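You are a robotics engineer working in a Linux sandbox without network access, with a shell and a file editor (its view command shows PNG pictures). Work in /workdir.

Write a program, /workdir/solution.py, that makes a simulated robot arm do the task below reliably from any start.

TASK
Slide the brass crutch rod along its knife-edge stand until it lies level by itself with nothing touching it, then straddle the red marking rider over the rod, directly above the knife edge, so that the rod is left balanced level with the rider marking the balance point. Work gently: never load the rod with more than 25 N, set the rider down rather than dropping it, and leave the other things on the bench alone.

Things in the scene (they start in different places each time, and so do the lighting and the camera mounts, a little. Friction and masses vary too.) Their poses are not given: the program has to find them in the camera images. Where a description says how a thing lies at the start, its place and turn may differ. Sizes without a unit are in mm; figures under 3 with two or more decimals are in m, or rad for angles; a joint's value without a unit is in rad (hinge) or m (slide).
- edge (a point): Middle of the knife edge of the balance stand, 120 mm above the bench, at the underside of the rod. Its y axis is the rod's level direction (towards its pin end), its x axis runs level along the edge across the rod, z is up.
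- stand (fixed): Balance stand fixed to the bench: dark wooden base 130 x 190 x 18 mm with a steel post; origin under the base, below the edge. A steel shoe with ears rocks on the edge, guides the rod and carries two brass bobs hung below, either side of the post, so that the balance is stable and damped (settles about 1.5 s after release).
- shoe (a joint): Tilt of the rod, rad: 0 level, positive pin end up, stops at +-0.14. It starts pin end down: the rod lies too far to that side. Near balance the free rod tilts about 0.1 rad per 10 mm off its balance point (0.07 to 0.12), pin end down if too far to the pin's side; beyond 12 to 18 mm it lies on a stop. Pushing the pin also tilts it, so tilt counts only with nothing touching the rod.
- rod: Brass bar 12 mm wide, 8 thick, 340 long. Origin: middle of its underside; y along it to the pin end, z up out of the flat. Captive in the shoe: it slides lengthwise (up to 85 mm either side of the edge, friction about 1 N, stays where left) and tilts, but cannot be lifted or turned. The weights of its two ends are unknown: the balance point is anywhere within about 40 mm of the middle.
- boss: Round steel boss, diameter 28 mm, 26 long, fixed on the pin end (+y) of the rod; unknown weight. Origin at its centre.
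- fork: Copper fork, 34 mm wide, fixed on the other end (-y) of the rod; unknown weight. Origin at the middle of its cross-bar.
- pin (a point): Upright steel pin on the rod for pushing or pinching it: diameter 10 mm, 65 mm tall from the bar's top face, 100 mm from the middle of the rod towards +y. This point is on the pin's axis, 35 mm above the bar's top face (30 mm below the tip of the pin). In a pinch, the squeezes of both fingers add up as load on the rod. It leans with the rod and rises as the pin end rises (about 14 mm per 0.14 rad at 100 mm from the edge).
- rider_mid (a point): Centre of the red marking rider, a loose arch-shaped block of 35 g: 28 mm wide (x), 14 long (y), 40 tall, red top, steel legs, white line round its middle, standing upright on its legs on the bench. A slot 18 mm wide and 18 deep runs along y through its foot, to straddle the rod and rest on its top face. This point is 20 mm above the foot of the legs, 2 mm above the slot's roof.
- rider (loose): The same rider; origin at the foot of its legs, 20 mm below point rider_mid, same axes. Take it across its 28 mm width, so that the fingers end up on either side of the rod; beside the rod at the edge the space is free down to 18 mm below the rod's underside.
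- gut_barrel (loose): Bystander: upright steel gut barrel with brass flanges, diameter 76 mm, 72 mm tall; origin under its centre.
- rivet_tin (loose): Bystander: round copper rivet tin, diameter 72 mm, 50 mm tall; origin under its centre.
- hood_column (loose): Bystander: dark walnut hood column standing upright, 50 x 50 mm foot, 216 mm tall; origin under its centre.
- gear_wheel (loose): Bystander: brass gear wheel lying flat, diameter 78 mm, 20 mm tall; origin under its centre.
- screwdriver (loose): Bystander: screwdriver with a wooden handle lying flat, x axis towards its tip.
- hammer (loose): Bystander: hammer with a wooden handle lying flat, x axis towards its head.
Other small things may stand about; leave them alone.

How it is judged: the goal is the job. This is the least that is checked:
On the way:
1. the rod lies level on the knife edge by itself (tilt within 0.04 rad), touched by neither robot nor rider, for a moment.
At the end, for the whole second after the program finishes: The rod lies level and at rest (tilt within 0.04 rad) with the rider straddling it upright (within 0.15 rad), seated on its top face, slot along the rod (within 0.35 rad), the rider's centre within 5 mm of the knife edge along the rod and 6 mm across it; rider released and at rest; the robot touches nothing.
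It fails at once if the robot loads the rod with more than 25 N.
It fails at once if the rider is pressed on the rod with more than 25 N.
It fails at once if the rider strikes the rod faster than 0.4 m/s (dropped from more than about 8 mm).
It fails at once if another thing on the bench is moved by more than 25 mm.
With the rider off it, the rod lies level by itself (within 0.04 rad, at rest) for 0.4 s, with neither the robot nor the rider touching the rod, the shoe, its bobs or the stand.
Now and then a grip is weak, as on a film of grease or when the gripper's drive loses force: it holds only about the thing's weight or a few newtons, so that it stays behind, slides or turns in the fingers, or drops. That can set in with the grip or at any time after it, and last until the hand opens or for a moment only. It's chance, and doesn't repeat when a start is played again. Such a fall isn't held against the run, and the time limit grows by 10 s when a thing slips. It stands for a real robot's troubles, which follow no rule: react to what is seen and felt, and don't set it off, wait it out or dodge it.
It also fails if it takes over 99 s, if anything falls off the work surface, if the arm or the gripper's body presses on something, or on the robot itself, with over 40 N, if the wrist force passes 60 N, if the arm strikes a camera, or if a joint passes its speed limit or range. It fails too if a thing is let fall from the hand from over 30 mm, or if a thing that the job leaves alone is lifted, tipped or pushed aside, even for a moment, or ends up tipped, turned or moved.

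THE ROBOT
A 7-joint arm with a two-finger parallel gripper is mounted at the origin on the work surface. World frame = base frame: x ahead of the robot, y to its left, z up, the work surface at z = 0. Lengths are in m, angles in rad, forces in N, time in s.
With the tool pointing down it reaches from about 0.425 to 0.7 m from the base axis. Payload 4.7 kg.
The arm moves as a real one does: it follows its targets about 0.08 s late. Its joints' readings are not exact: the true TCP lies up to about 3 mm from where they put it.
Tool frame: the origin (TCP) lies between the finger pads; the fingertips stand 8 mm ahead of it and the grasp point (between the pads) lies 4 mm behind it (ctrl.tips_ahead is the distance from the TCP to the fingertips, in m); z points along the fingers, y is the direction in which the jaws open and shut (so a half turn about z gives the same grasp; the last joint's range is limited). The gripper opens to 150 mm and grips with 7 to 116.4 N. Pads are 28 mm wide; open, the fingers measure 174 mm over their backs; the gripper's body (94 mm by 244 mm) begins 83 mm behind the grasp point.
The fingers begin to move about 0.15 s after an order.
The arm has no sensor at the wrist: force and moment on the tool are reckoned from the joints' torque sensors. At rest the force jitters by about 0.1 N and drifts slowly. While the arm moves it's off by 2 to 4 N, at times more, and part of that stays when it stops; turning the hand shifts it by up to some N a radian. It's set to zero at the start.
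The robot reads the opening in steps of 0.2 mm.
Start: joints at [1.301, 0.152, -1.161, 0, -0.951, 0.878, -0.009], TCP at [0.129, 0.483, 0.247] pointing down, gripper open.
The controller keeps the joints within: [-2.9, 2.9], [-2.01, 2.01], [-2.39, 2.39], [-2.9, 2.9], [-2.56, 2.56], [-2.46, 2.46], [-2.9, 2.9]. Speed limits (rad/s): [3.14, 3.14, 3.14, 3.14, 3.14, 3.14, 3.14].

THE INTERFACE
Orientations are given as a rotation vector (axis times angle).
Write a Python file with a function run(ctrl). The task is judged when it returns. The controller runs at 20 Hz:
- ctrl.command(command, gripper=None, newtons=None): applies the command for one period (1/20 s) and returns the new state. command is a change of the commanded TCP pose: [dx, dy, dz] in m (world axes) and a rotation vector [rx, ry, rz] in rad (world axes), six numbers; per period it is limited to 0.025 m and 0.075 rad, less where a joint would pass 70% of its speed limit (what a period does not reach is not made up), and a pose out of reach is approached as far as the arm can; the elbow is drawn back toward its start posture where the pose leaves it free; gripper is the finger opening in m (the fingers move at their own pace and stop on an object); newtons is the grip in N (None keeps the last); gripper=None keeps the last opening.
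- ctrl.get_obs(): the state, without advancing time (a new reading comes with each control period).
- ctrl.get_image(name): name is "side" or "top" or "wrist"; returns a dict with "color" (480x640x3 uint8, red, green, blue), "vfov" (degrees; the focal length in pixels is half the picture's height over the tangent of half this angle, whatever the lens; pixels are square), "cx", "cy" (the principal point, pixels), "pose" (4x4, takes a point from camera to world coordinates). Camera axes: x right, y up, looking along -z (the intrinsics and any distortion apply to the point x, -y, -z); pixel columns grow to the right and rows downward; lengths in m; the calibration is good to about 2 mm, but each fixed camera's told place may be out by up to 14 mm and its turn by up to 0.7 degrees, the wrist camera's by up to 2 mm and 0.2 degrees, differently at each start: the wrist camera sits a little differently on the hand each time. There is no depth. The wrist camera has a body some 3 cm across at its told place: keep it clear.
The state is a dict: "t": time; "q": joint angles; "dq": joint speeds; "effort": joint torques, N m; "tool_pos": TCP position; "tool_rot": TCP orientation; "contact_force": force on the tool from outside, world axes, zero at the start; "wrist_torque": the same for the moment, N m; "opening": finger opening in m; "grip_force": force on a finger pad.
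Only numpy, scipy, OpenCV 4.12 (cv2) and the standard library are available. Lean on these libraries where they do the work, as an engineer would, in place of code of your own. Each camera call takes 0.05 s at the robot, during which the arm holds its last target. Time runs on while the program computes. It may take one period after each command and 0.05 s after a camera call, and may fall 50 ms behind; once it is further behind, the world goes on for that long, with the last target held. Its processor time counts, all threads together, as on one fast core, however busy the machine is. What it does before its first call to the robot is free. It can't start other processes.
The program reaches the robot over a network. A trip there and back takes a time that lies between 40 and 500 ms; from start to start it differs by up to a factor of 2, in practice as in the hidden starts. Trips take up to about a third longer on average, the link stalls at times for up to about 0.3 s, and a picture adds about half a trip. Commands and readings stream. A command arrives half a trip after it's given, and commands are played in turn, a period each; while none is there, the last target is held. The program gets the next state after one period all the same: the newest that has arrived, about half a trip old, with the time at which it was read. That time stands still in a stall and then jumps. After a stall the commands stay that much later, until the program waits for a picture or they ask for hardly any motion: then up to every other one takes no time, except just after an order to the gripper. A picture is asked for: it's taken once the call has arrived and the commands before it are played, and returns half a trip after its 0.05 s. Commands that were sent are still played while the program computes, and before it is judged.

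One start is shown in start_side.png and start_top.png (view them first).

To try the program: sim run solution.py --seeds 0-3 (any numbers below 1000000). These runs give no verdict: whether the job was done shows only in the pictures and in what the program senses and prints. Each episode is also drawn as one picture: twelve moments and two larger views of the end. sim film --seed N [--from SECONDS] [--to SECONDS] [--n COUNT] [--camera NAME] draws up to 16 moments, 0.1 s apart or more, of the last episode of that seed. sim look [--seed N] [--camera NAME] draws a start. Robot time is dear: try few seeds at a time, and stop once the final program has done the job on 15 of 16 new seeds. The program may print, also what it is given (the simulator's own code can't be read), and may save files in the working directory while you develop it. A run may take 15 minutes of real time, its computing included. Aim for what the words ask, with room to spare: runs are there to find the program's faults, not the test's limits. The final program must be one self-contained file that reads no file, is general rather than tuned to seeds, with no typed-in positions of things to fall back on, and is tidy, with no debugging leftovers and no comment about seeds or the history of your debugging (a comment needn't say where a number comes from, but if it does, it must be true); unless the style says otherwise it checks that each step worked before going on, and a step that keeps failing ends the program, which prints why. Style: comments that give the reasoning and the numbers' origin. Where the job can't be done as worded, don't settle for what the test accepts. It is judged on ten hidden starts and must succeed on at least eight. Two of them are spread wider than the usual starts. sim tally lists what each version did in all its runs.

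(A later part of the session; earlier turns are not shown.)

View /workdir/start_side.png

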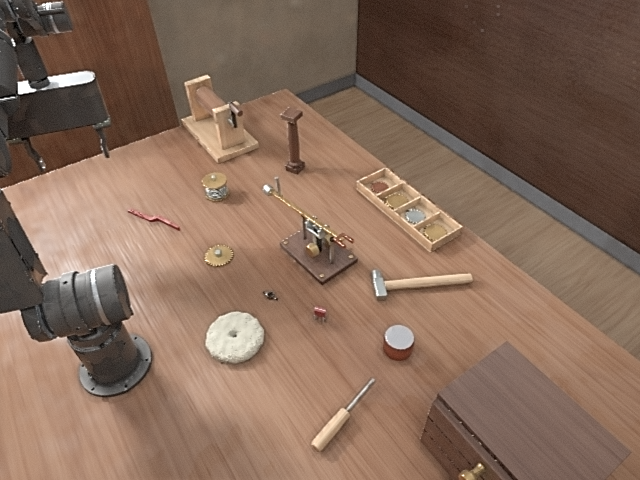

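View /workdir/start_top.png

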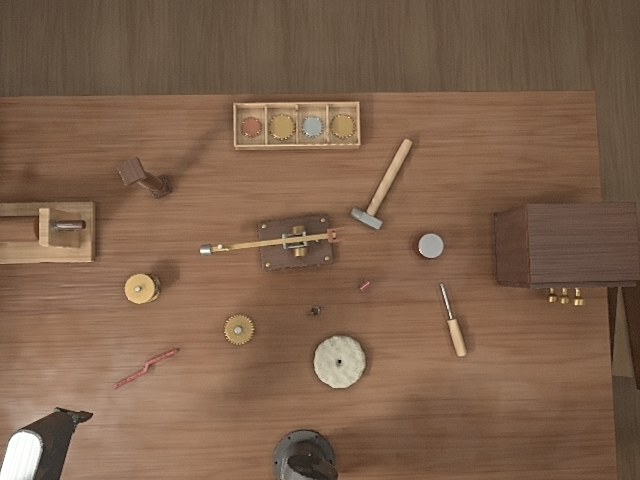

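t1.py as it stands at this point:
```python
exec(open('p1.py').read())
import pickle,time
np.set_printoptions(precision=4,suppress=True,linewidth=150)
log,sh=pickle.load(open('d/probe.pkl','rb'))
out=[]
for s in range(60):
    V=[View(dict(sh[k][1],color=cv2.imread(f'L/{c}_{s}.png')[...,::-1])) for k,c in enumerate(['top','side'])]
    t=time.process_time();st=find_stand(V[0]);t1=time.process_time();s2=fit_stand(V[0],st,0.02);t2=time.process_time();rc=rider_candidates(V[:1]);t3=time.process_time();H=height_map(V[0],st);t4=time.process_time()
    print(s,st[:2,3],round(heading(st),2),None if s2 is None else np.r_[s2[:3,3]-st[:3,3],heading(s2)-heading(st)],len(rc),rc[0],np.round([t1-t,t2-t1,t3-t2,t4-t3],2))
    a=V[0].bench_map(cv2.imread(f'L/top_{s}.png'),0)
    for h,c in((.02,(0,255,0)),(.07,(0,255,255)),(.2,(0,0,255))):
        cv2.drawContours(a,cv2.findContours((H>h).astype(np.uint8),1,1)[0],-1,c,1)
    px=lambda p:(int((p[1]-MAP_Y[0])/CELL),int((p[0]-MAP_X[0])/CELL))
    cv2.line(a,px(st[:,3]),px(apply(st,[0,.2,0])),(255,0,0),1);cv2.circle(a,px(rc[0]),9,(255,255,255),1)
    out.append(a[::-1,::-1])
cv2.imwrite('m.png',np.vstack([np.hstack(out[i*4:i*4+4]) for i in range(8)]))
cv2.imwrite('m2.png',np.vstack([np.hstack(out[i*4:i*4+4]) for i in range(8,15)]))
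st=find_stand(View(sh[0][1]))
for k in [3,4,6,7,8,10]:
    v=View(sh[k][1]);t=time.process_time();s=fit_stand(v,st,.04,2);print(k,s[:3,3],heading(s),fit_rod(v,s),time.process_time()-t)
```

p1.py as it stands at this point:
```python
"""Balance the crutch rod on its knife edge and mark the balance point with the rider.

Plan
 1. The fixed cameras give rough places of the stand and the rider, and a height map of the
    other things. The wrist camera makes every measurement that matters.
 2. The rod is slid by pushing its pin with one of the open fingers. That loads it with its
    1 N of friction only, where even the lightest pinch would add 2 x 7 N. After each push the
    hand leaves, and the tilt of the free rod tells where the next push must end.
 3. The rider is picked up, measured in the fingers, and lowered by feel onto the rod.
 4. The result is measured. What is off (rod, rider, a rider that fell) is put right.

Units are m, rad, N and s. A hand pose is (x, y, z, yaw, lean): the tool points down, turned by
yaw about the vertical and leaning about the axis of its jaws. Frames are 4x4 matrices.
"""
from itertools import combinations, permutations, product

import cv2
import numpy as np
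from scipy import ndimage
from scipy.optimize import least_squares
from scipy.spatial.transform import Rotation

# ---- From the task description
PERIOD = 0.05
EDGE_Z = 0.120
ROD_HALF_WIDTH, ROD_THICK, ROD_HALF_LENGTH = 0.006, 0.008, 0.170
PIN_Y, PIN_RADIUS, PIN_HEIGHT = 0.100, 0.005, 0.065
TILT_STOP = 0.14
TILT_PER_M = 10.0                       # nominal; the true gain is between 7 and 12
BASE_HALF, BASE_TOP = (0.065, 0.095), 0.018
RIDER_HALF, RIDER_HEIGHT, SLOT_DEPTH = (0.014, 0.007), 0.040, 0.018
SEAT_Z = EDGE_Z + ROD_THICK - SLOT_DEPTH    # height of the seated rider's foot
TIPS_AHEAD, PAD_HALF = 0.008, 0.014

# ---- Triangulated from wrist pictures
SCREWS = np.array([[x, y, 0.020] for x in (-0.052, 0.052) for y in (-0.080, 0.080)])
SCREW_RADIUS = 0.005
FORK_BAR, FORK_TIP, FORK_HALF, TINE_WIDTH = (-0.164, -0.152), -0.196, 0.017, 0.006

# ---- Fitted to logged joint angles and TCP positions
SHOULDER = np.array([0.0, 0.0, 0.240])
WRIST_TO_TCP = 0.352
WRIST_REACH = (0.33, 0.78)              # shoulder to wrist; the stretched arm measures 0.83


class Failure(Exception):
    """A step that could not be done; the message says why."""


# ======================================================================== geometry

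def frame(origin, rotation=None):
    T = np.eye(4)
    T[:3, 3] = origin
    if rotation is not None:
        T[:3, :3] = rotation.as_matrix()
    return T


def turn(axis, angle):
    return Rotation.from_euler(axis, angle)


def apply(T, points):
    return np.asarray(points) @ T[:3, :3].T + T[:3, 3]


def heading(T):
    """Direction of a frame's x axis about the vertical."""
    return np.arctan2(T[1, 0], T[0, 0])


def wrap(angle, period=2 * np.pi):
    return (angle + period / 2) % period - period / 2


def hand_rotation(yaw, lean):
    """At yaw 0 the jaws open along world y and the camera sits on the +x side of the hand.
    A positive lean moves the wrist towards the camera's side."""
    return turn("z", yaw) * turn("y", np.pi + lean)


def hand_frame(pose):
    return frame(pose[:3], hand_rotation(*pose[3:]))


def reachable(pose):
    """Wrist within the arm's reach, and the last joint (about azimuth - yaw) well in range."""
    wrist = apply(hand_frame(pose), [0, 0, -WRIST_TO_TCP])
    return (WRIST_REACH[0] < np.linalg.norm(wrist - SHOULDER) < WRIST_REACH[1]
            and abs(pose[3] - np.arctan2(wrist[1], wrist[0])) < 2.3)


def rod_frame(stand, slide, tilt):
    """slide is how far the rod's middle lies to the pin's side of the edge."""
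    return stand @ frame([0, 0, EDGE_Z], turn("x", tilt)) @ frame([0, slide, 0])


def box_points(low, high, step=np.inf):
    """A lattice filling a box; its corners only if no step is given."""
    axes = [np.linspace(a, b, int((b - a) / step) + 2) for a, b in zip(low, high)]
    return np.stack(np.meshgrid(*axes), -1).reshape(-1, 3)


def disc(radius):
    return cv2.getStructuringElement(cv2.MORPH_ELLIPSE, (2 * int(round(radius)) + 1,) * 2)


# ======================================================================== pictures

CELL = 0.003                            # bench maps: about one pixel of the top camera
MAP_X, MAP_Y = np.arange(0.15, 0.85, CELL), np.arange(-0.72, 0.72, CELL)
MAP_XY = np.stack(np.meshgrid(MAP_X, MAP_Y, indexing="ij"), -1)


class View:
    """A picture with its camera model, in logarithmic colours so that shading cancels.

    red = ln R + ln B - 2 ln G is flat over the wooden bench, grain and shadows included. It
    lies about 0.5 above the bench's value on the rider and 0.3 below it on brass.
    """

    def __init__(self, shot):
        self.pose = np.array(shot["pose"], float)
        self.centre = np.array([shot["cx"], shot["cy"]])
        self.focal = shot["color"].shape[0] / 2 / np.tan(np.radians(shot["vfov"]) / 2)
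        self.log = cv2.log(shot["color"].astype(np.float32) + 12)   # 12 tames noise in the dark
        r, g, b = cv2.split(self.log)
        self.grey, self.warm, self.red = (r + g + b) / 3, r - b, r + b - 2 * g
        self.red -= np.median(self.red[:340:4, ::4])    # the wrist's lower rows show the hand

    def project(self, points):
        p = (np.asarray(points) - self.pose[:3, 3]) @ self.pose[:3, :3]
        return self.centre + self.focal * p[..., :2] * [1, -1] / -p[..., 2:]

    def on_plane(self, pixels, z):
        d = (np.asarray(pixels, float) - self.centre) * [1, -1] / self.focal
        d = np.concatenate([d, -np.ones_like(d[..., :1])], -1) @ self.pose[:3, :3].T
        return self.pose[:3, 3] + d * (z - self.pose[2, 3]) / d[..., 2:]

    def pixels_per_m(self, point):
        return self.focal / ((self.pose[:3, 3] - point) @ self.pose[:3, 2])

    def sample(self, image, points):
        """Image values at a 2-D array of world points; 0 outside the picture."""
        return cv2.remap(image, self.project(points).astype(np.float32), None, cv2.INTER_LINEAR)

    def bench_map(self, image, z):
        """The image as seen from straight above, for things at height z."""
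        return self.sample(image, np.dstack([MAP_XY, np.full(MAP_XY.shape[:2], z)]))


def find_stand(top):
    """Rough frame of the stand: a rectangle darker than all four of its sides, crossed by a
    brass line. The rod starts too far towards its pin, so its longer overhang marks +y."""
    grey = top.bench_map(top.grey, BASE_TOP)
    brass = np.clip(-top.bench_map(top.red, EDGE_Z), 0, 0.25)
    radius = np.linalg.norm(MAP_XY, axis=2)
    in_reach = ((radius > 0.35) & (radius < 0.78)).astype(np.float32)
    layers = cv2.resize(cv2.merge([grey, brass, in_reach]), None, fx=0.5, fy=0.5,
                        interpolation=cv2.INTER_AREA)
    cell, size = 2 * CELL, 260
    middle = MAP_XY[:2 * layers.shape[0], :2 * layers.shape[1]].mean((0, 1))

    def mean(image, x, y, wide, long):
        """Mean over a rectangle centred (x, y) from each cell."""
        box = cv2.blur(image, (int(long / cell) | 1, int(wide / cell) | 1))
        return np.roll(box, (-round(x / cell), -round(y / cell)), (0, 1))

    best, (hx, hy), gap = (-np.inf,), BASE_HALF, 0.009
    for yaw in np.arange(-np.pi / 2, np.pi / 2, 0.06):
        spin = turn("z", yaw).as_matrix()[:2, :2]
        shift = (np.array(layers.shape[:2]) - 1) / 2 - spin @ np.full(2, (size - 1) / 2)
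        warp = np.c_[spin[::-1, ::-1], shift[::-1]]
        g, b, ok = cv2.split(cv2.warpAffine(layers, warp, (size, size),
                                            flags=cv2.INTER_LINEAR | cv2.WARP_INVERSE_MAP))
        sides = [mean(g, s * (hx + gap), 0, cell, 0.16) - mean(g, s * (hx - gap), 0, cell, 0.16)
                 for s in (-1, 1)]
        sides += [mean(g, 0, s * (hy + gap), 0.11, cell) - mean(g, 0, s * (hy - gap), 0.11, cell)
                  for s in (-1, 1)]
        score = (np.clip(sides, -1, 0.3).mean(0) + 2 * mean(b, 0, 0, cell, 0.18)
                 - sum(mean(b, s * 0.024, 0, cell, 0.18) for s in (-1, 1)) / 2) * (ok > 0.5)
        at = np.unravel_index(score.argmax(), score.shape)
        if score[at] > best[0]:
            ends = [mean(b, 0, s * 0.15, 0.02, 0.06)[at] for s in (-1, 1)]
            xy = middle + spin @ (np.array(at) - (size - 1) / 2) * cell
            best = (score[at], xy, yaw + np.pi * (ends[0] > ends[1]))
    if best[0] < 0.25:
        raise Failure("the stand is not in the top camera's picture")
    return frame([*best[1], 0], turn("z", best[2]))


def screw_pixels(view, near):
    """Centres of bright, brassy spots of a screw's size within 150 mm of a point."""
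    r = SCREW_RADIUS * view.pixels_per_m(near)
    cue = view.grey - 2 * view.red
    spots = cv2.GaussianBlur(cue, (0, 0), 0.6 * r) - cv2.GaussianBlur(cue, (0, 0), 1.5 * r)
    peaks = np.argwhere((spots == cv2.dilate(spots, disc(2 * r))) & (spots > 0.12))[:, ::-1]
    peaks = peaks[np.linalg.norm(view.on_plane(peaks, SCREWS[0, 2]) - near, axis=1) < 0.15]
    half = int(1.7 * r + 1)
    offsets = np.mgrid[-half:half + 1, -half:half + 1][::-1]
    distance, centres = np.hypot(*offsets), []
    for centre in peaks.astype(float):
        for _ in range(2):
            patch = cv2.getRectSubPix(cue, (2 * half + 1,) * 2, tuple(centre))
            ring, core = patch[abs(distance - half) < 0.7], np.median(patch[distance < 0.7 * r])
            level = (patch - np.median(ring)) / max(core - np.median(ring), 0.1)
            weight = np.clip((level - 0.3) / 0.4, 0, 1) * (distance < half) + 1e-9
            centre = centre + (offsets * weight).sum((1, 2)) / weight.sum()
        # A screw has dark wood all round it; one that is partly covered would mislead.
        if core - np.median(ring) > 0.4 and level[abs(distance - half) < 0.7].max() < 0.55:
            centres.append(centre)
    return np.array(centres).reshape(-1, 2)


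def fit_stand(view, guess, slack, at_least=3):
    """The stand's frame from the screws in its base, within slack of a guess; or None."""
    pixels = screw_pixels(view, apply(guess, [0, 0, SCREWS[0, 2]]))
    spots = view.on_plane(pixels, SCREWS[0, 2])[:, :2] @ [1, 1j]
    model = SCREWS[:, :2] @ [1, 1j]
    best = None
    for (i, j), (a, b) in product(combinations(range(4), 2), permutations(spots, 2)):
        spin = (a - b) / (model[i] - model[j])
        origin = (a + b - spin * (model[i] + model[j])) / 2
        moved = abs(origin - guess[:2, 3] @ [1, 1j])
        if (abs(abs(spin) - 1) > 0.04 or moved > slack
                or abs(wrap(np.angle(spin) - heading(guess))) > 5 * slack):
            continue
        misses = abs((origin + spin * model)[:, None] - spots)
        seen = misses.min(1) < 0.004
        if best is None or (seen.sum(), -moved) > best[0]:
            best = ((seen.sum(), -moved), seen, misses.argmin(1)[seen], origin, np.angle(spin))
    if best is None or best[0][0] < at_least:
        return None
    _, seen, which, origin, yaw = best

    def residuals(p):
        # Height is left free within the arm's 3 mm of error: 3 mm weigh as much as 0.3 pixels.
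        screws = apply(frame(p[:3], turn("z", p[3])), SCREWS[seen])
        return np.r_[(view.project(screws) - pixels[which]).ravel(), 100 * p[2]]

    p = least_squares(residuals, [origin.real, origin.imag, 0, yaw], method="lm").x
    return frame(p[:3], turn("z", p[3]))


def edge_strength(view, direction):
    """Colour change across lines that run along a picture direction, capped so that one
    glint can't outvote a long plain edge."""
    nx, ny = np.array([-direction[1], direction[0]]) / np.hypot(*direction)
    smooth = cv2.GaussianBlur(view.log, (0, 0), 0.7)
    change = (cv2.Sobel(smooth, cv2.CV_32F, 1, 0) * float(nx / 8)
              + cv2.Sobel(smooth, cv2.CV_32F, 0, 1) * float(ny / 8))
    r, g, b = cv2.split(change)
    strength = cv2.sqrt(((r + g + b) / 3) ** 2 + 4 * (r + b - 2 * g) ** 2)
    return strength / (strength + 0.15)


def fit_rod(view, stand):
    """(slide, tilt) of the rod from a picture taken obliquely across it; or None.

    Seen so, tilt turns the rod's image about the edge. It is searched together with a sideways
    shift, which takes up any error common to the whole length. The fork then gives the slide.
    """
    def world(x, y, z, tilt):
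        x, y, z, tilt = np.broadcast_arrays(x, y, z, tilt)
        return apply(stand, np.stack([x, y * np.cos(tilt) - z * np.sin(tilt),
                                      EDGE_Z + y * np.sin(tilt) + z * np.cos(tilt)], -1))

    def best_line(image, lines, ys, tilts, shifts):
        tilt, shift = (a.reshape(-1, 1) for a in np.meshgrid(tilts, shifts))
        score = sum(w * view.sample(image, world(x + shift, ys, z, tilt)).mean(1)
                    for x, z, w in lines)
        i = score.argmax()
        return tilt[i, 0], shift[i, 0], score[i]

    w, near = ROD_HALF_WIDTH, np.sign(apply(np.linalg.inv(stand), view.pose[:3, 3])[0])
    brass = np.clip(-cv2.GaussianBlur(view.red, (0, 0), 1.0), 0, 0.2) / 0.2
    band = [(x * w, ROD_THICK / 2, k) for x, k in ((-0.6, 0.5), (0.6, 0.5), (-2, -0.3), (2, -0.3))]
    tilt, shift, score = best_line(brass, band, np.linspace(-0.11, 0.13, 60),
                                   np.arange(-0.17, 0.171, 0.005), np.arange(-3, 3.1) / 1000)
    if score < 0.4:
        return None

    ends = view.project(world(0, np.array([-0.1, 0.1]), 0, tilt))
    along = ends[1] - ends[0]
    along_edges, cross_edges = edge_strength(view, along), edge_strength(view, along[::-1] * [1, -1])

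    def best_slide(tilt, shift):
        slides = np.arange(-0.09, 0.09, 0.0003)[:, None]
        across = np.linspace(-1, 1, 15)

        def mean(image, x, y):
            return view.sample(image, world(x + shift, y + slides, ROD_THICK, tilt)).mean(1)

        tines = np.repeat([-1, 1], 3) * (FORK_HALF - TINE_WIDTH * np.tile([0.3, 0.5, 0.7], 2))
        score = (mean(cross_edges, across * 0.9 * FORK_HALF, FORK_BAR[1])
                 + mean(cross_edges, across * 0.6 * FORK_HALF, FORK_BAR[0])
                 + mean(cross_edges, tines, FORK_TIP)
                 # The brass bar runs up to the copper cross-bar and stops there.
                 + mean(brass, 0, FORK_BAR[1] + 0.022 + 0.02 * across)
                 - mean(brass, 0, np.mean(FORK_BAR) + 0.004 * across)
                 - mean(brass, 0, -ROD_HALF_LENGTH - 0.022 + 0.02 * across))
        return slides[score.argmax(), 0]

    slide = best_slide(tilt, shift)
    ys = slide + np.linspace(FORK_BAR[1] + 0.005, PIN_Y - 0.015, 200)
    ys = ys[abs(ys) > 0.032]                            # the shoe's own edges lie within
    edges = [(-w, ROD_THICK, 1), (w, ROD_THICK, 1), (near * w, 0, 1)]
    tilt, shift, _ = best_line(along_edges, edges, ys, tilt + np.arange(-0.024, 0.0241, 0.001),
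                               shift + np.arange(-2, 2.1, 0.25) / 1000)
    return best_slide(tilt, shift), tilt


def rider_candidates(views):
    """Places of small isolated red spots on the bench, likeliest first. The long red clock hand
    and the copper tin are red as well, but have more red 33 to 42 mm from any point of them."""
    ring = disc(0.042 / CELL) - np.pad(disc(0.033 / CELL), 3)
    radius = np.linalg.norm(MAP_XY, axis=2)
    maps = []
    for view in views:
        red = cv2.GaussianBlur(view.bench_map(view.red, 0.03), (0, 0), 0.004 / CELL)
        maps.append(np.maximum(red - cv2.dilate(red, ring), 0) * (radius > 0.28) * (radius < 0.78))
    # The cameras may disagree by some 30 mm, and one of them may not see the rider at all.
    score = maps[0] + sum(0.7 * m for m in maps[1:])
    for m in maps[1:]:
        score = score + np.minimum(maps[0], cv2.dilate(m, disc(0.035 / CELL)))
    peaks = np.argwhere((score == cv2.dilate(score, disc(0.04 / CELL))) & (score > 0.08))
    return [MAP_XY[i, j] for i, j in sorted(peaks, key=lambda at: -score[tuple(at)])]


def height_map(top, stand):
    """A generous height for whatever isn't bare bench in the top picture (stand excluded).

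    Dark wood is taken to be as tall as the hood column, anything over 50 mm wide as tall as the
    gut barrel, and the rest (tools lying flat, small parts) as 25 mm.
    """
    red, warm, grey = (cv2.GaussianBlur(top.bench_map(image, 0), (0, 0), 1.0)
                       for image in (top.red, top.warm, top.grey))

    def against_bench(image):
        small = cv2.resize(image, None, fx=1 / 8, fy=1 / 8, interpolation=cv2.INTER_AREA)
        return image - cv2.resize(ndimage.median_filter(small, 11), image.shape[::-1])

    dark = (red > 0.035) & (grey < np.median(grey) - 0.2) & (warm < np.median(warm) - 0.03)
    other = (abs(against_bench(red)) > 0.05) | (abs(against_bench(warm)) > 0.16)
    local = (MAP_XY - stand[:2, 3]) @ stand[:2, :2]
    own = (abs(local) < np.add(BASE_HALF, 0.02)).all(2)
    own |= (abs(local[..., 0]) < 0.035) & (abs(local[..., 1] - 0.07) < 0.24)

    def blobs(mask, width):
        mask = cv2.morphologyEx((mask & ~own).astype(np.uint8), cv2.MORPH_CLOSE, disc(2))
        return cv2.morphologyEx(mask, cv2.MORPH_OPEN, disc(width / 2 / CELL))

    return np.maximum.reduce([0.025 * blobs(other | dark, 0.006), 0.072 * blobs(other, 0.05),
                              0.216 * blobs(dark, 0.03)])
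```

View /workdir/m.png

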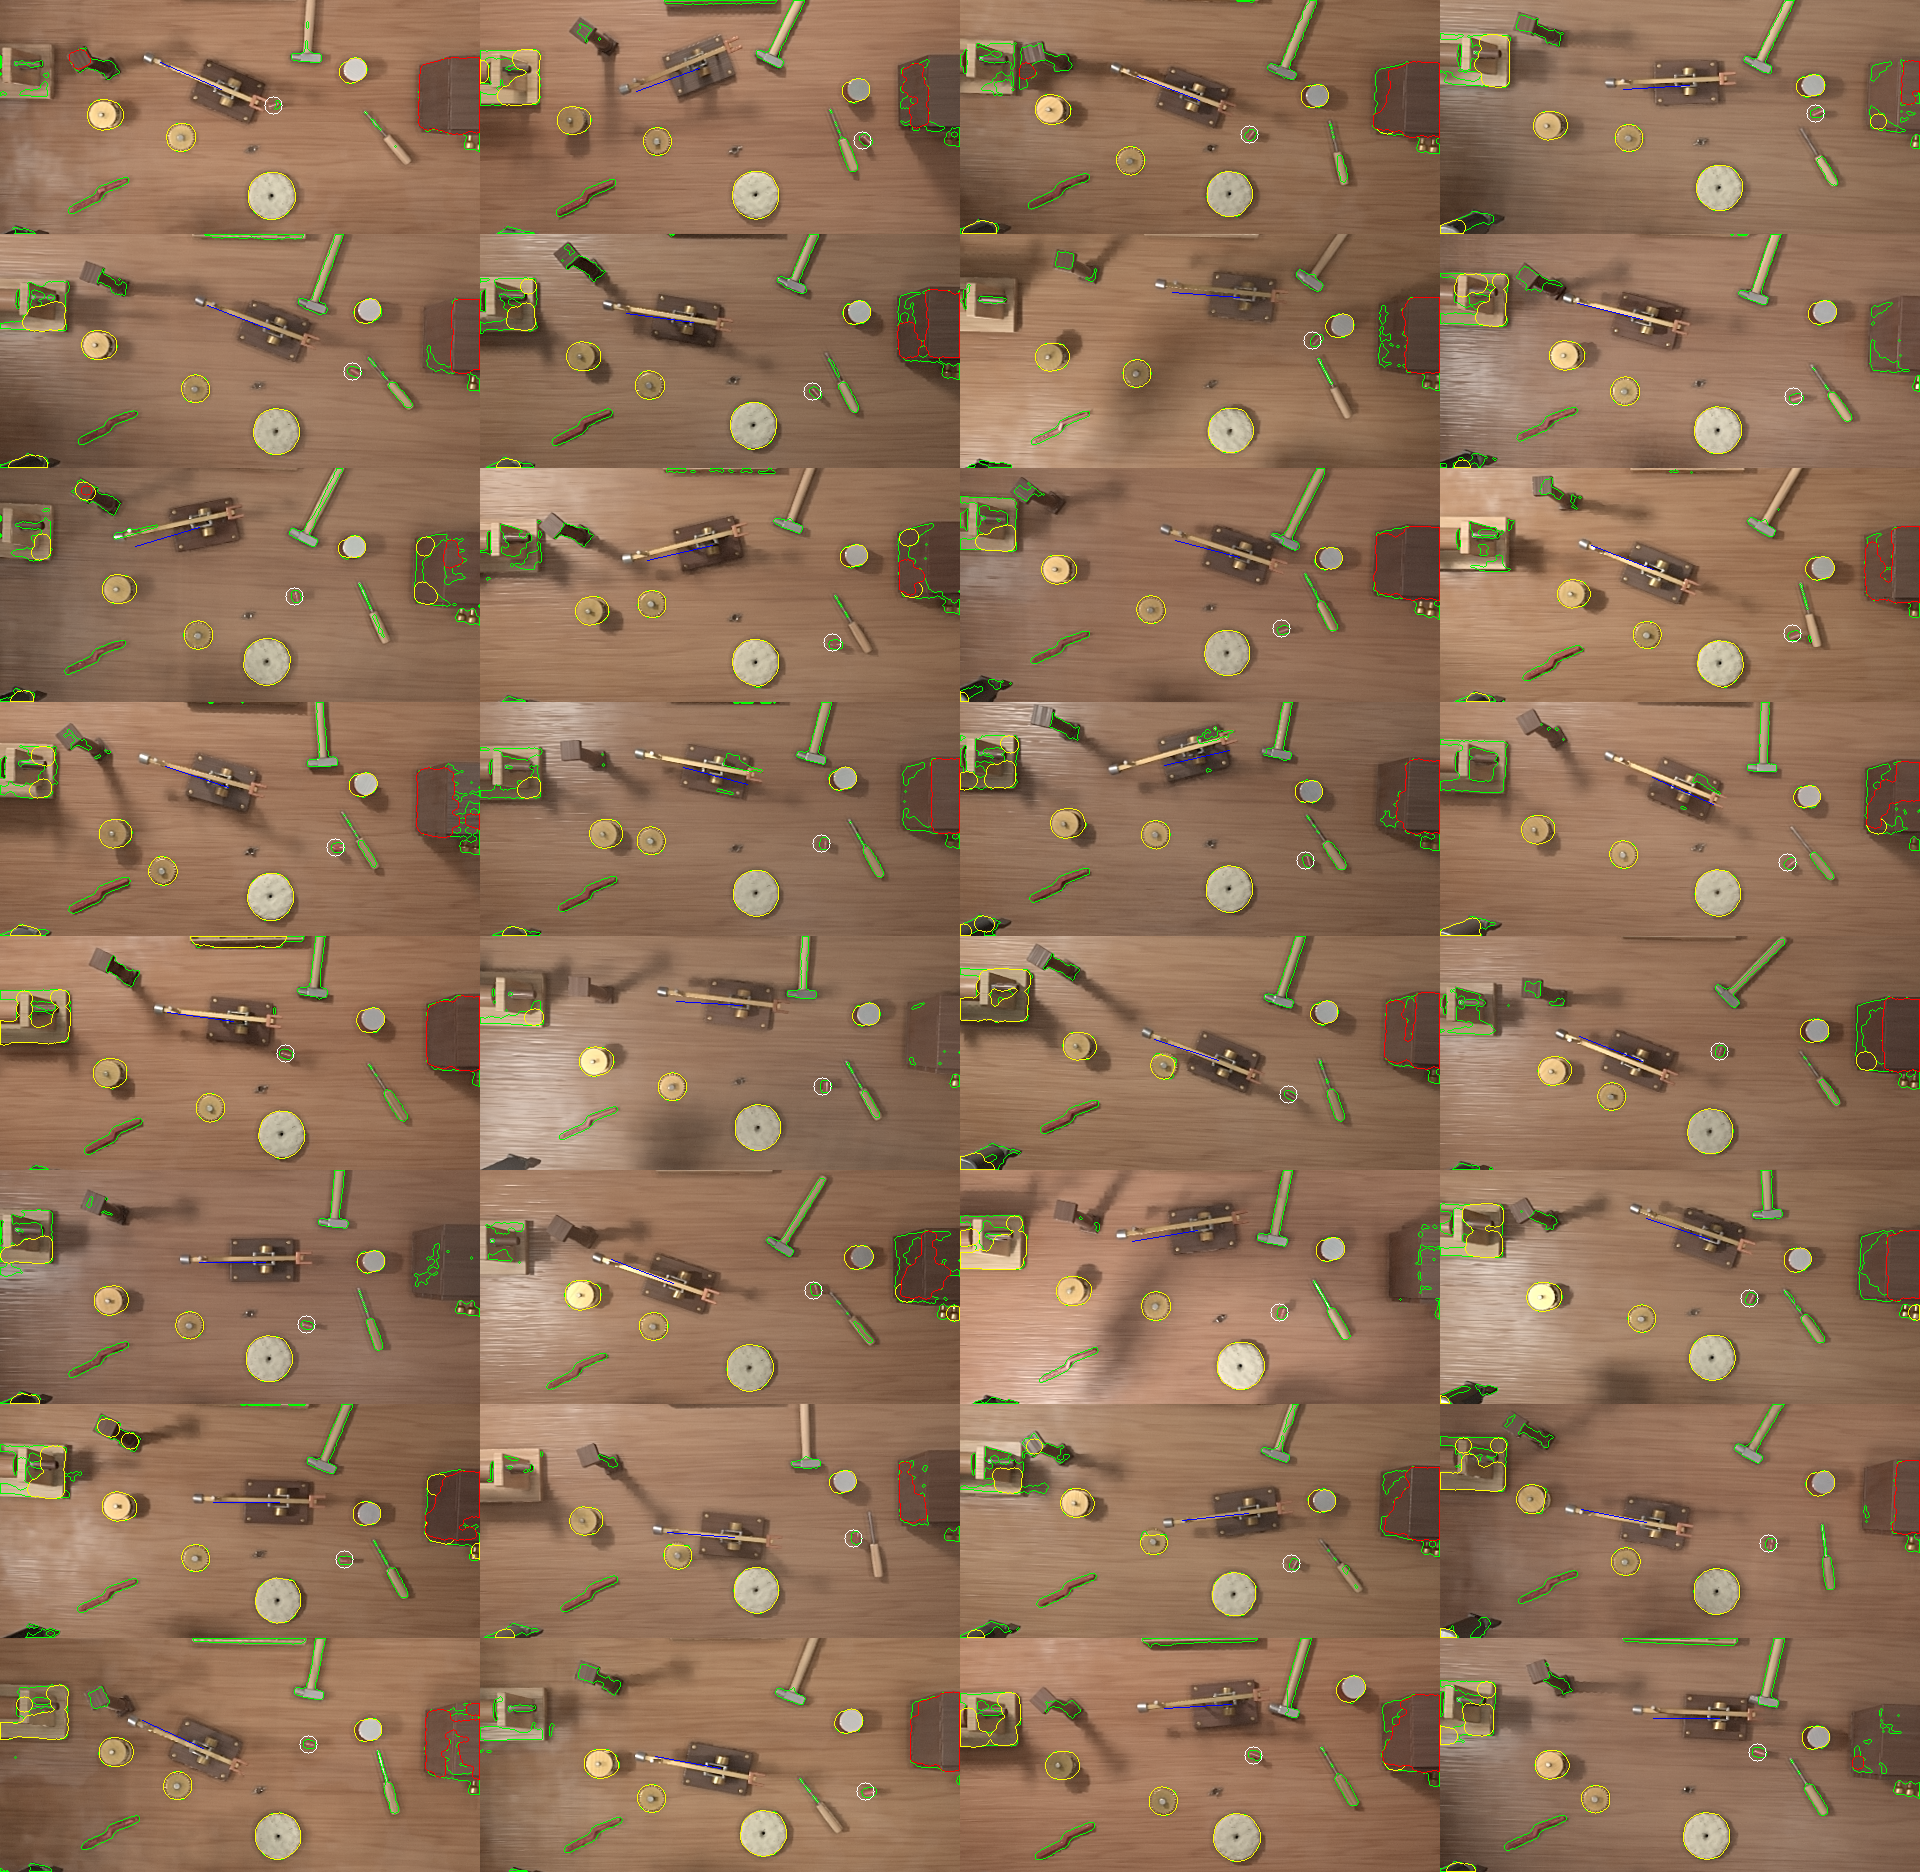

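```bash
cd /workdir; python3 - <<'E'
s=open('p1.py').read()
s=s.replace("""        score = (np.clip(sides, -1, 0.3).mean(0) + 2 * mean(b, 0, 0, cell, 0.18)
                 - sum(mean(b, s * 0.024, 0, cell, 0.18) for s in (-1, 1)) / 2) * (ok > 0.5)
""","""        score = (np.mean(sides, 0) + np.min(sides, 0) + 2 * mean(b, 0, 0, cell, 0.12)) * (ok > 0.5)
""").replace("BASE_HALF, 0.009","BASE_HALF, 0.006").replace("best[0] < 0.25","best[0] < 0.4").replace("    if best[0] < 0.4:","    print(round(best[0],2),end=' ')\n    if best[0] < 0.4:")
a=s.index("def height_map");
s=s[:a]+'''def height_map(top, stand):
    """A generous height for whatever isn't bare bench in the top picture (stand excluded).

    Things have crisp outlines and shadows don't, so the bench is the largest region free of
    edges. Dark wood and anything over 130 mm wide is taken to be as tall as the hood column,
    anything over 55 mm as tall as the gut barrel, and the rest (tools lying flat) as 25 mm.
    """
    grey, warm, red = (top.bench_map(image, 0) for image in (top.grey, top.warm, top.red))
    slope = np.sqrt(sum((k * ndimage.gaussian_gradient_magnitude(image, 1.3)) ** 2
                        for k, image in ((1, grey), (1.5, warm), (4, red))))
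    labels, _ = ndimage.label(cv2.erode((slope < 0.04).astype(np.uint8), disc(1)))
    things = (labels != 1 + np.bincount(labels.ravel())[1:].argmax()).astype(np.uint8)
    things = cv2.erode(things, disc(2))                 # the blur had spread the outlines
    local = (MAP_XY - stand[:2, 3]) @ stand[:2, :2]
    things[(abs(local) < np.add(BASE_HALF, 0.02)).all(2)] = 0
    things[(abs(local[..., 0]) < 0.035) & (abs(local[..., 1] - 0.07) < 0.24)] = 0
    dark = things * (grey < np.median(grey) - 0.25) * (red > 0.02)

    def wider(mask, width):
        return cv2.morphologyEx(mask, cv2.MORPH_OPEN, disc(width / 2 / CELL))

    return np.maximum.reduce([0.025 * things, 0.072 * wider(things, 0.055),
                              0.216 * (wider(things, 0.13) | wider(dark, 0.035))])
'''
open('p1.py','w').write(s)
E
sed -i 's/,8,10\]/,8]/' t1.py; python3 t1.py
```

View /workdir/m.png

```text
0.77 0 [0.1487 0.5909] 0.47 None 1 [ 0.534 -0.102] [0.18 0.01 0.02 0.05]
0.8 1 [0.1487 0.5909] -2.67 None 1 [ 0.429 -0.429] [0.18 0.01 0.02 0.05]
0.74 2 [0.1487 0.5909] 0.47 None 1 [ 0.447 -0.15 ] [0.18 0.01 0.02 0.04]
0.8 3 [0.1487 0.5909] 0.47 None 1 [ 0.51  -0.408] [0.15 0.01 0.02 0.04]
0.79 4 [ 0.3722 -0.6822] 2.83 None 1 [ 0.438 -0.339] [0.17 0.01 0.02 0.04]
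0.75 5 [ 0.3551 -0.6767] -0.31 None 1 [ 0.378 -0.279] [0.17 0.01 0.01 0.04]
0.72 6 [0.1487 0.5909] 0.47 None 2 [ 0.531 -0.339] [0.16 0.01 0.01 0.04]
0.87 7 [0.1487 0.5909] 0.47 None 1 [ 0.363 -0.342] [0.17 0.01 0.01 0.04]
0.82 8 [0.1487 0.5909] 0.47 None 1 [ 0.465 -0.165] [0.17 0.01 0.01 0.04]
0.78 9 [0.6186 0.0294] 0.23 [ 0.0056  0.0058 -0.006   0.0048] 1 [ 0.327 -0.339] [0.16 0.01 0.02 0.04]
0.74 10 [ 0.5861 -0.1144] -0.31 [ 0.0021 -0.0014 -0.007  -0.012 ] 1 [ 0.369 -0.246] [0.18 0.01 0.01 0.04]
0.8 11 [ 0.3722 -0.6822] -0.31 None 1 [ 0.354 -0.339] [0.16 0.01 0.02 0.04]
0.79 12 [ 0.3608 -0.6785] 2.83 None 2 [ 0.414 -0.288] [0.17 0.01 0.02 0.04]
0.71 13 [0.1487 0.5909] 0.47 None 1 [ 0.426 -0.306] [0.18 0.01 0.02 0.04]
0.75 14 [0.1487 0.5909] 0.47 None 1 [ 0.375 -0.318] [0.19 0.01 0.01 0.04]
0.76 15 [ 0.3665 -0.6804] -0.31 None 1 [ 0.369 -0.324] [0.17 0.01 0.02 0.04]
0.82 16 [ 0.5929 -0.0047] -0.13 [ 0.0029  0.0041 -0.0061  0.0167] 1 [ 0.498 -0.138] [0.17 0.01 0.01 0.04]
0.74 17 [ 0.3665 -0.6804] 2.83 None 1 [ 0.399 -0.309] [0.19 0.01 0.02 0.04]
0.82 18 [ 0.3722 -0.6822] -0.31 None 1 [ 0.375 -0.267] [0.18 0.01 0.02 0.05]
0.72 19 [0.1487 0.5909] 0.47 None 2 [ 0.504 -0.12 ] [0.18 0.01 0.02 0.04]
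0.74 20 [0.1487 0.5909] 0.47 None 1 [ 0.387 -0.201] [0.2  0.01 0.02 0.04]
0.75 21 [ 0.3608 -0.6785] -0.31 None 1 [ 0.489 -0.282] [0.19 0.01 0.02 0.04]
0.77 22 [0.1487 0.5909] -2.67 None 2 [ 0.423 -0.24 ] [0.2  0.01 0.02 0.05]
0.83 23 [ 0.3665 -0.6804] 2.83 None 1 [ 0.465 -0.21 ] [0.18 0.01 0.02 0.04]
0.74 24 [ 0.3722 -0.6822] -0.31 None 1 [ 0.384 -0.315] [0.19 0.01 0.02 0.04]
0.74 25 [ 0.2925 -0.6581] 2.77 None 1 [ 0.447 -0.402] [0.19 0.01 0.02 0.04]
0.88 26 [ 0.3608 -0.6785] -0.31 None 1 [ 0.372 -0.276] [0.2  0.01 0.02 0.05]
0.72 27 [0.1487 0.5909] 0.47 None 1 [ 0.432 -0.267] [0.2  0.01 0.02 0.04]
0.76 28 [0.1487 0.5909] 0.47 None 1 [ 0.531 -0.207] [0.19 0.01 0.02 0.04]
0.75 29 [0.1487 0.5909] 0.47 None 1 [ 0.39  -0.438] [0.19 0.01 0.02 0.05]
0.76 30 [0.1487 0.5909] 0.47 None 1 [ 0.498 -0.162] [0.19 0.01 0.02 0.04]
0.8 31 [ 0.3722 -0.6822] -0.31 None 1 [ 0.507 -0.234] [0.18 0.01 0.02 0.04]
0.74 32 [0.1487 0.5909] 0.47 None 1 [ 0.465 -0.321] [0.18 0.01 0.02 0.04]
0.85 33 [0.1541 0.5936] 0.47 None 2 [ 0.516 -0.216] [0.19 0.01 0.02 0.05]
0.8 34 [0.1487 0.5909] 0.47 None 1 [ 0.435 -0.102] [0.2  0.01 0.02 0.04]
0.75 35 [ 0.3722 -0.6822] -0.31 None 1 [ 0.36  -0.336] [0.18 0.01 0.02 0.05]
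0.82 36 [ 0.3608 -0.6785] 2.83 None 1 [ 0.387 -0.315] [0.18 0.01 0.01 0.04]
0.77 37 [ 0.3722 -0.6822] 2.83 None 1 [ 0.471 -0.33 ] [0.17 0.01 0.02 0.04]
0.78 38 [ 0.3722 -0.6822] 2.83 None 1 [ 0.444 -0.171] [0.2  0.01 0.02 0.04]
0.73 39 [0.4756 0.0489] -0.19 [ 0.0011  0.0081 -0.0076  0.0317] 1 [ 0.459 -0.177] [0.18 0.01 0.02 0.05]
0.71 40 [0.1487 0.5909] -2.67 None 1 [ 0.381 -0.21 ] [0.2  0.01 0.02 0.05]
0.81 41 [0.1487 0.5909] 0.47 None 1 [ 0.492 -0.162] [0.19 0.01 0.02 0.05]
0.78 42 [ 0.3608 -0.6785] 2.83 None 1 [ 0.417 -0.318] [0.21 0.01 0.02 0.05]
0.76 43 [0.1487 0.5909] -2.67 None 2 [ 0.435 -0.321] [0.22 0.01 0.02 0.05]
0.75 44 [0.1487 0.5909] 0.47 None 1 [ 0.456 -0.348] [0.2  0.01 0.02 0.04]
0.76 45 [0.1487 0.5909] -2.67 None 1 [ 0.432 -0.333] [0.18 0.01 0.02 0.04]
0.81 46 [ 0.3722 -0.6822] 2.83 None 2 [ 0.408 -0.315] [0.19 0.01 0.02 0.04]
0.74 47 [0.1487 0.5909] -2.67 None 2 [ 0.447 -0.285] [0.2  0.01 0.02 0.05]
0.77 48 [0.1541 0.5936] 0.47 None 1 [ 0.435 -0.414] [0.2  0.01 0.02 0.05]
0.73 49 [ 0.2925 -0.6581] -0.37 None 1 [ 0.465 -0.354] [0.2  0.01 0.02 0.05]
0.78 50 [0.6928 0.1183] 0.41 [ 0.004   0.0009  0.002  -0.0404] 1 [ 0.462 -0.348] [0.19 0.01 0.02 0.04]
0.77 51 [0.1487 0.5909] -2.67 None 1 [ 0.36  -0.351] [0.19 0.01 0.02 0.04]
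0.8 52 [0.1487 0.5909] 0.47 None 1 [ 0.396 -0.276] [0.18 0.01 0.02 0.05]
0.8 53 [0.5597 0.0172] 0.35 [ 0.0029  0.006  -0.0008  0.0103] 1 [ 0.486 -0.18 ] [0.19 0.01 0.02 0.05]
0.76 54 [0.1487 0.5909] 0.47 None 1 [ 0.417 -0.249] [0.16 0.01 0.02 0.04]
0.75 55 [0.1487 0.5909] -2.67 None 1 [ 0.495 -0.243] [0.2  0.01 0.02 0.05]
0.79 56 [ 0.3665 -0.6804] -0.31 None 1 [ 0.504 -0.306] [0.21 0.01 0.02 0.05]
0.74 57 [ 0.2925 -0.6581] -0.37 None 1 [ 0.387 -0.393] [0.19 0.01 0.02 0.04]
0.86 58 [ 0.3665 -0.6804] 2.83 None 1 [ 0.507 -0.243] [0.2  0.01 0.02 0.04]
0.78 59 [ 0.3722 -0.6822] 2.83 None 1 [ 0.507 -0.165] [0.19 0.01 0.02 0.04]
0.76 
Traceback (most recent call last):
  File "/workdir/t1.py", line 20, in <module>
    v=View(sh[k][1]);t=time.process_time();s=fit_stand(v,st,.04,2);print(k,s[:3,3],heading(s),fit_rod(v,s),time.process_time()-t)
                                                                           ~^^^^^^
TypeError: 'NoneType' object is not subscriptable
```

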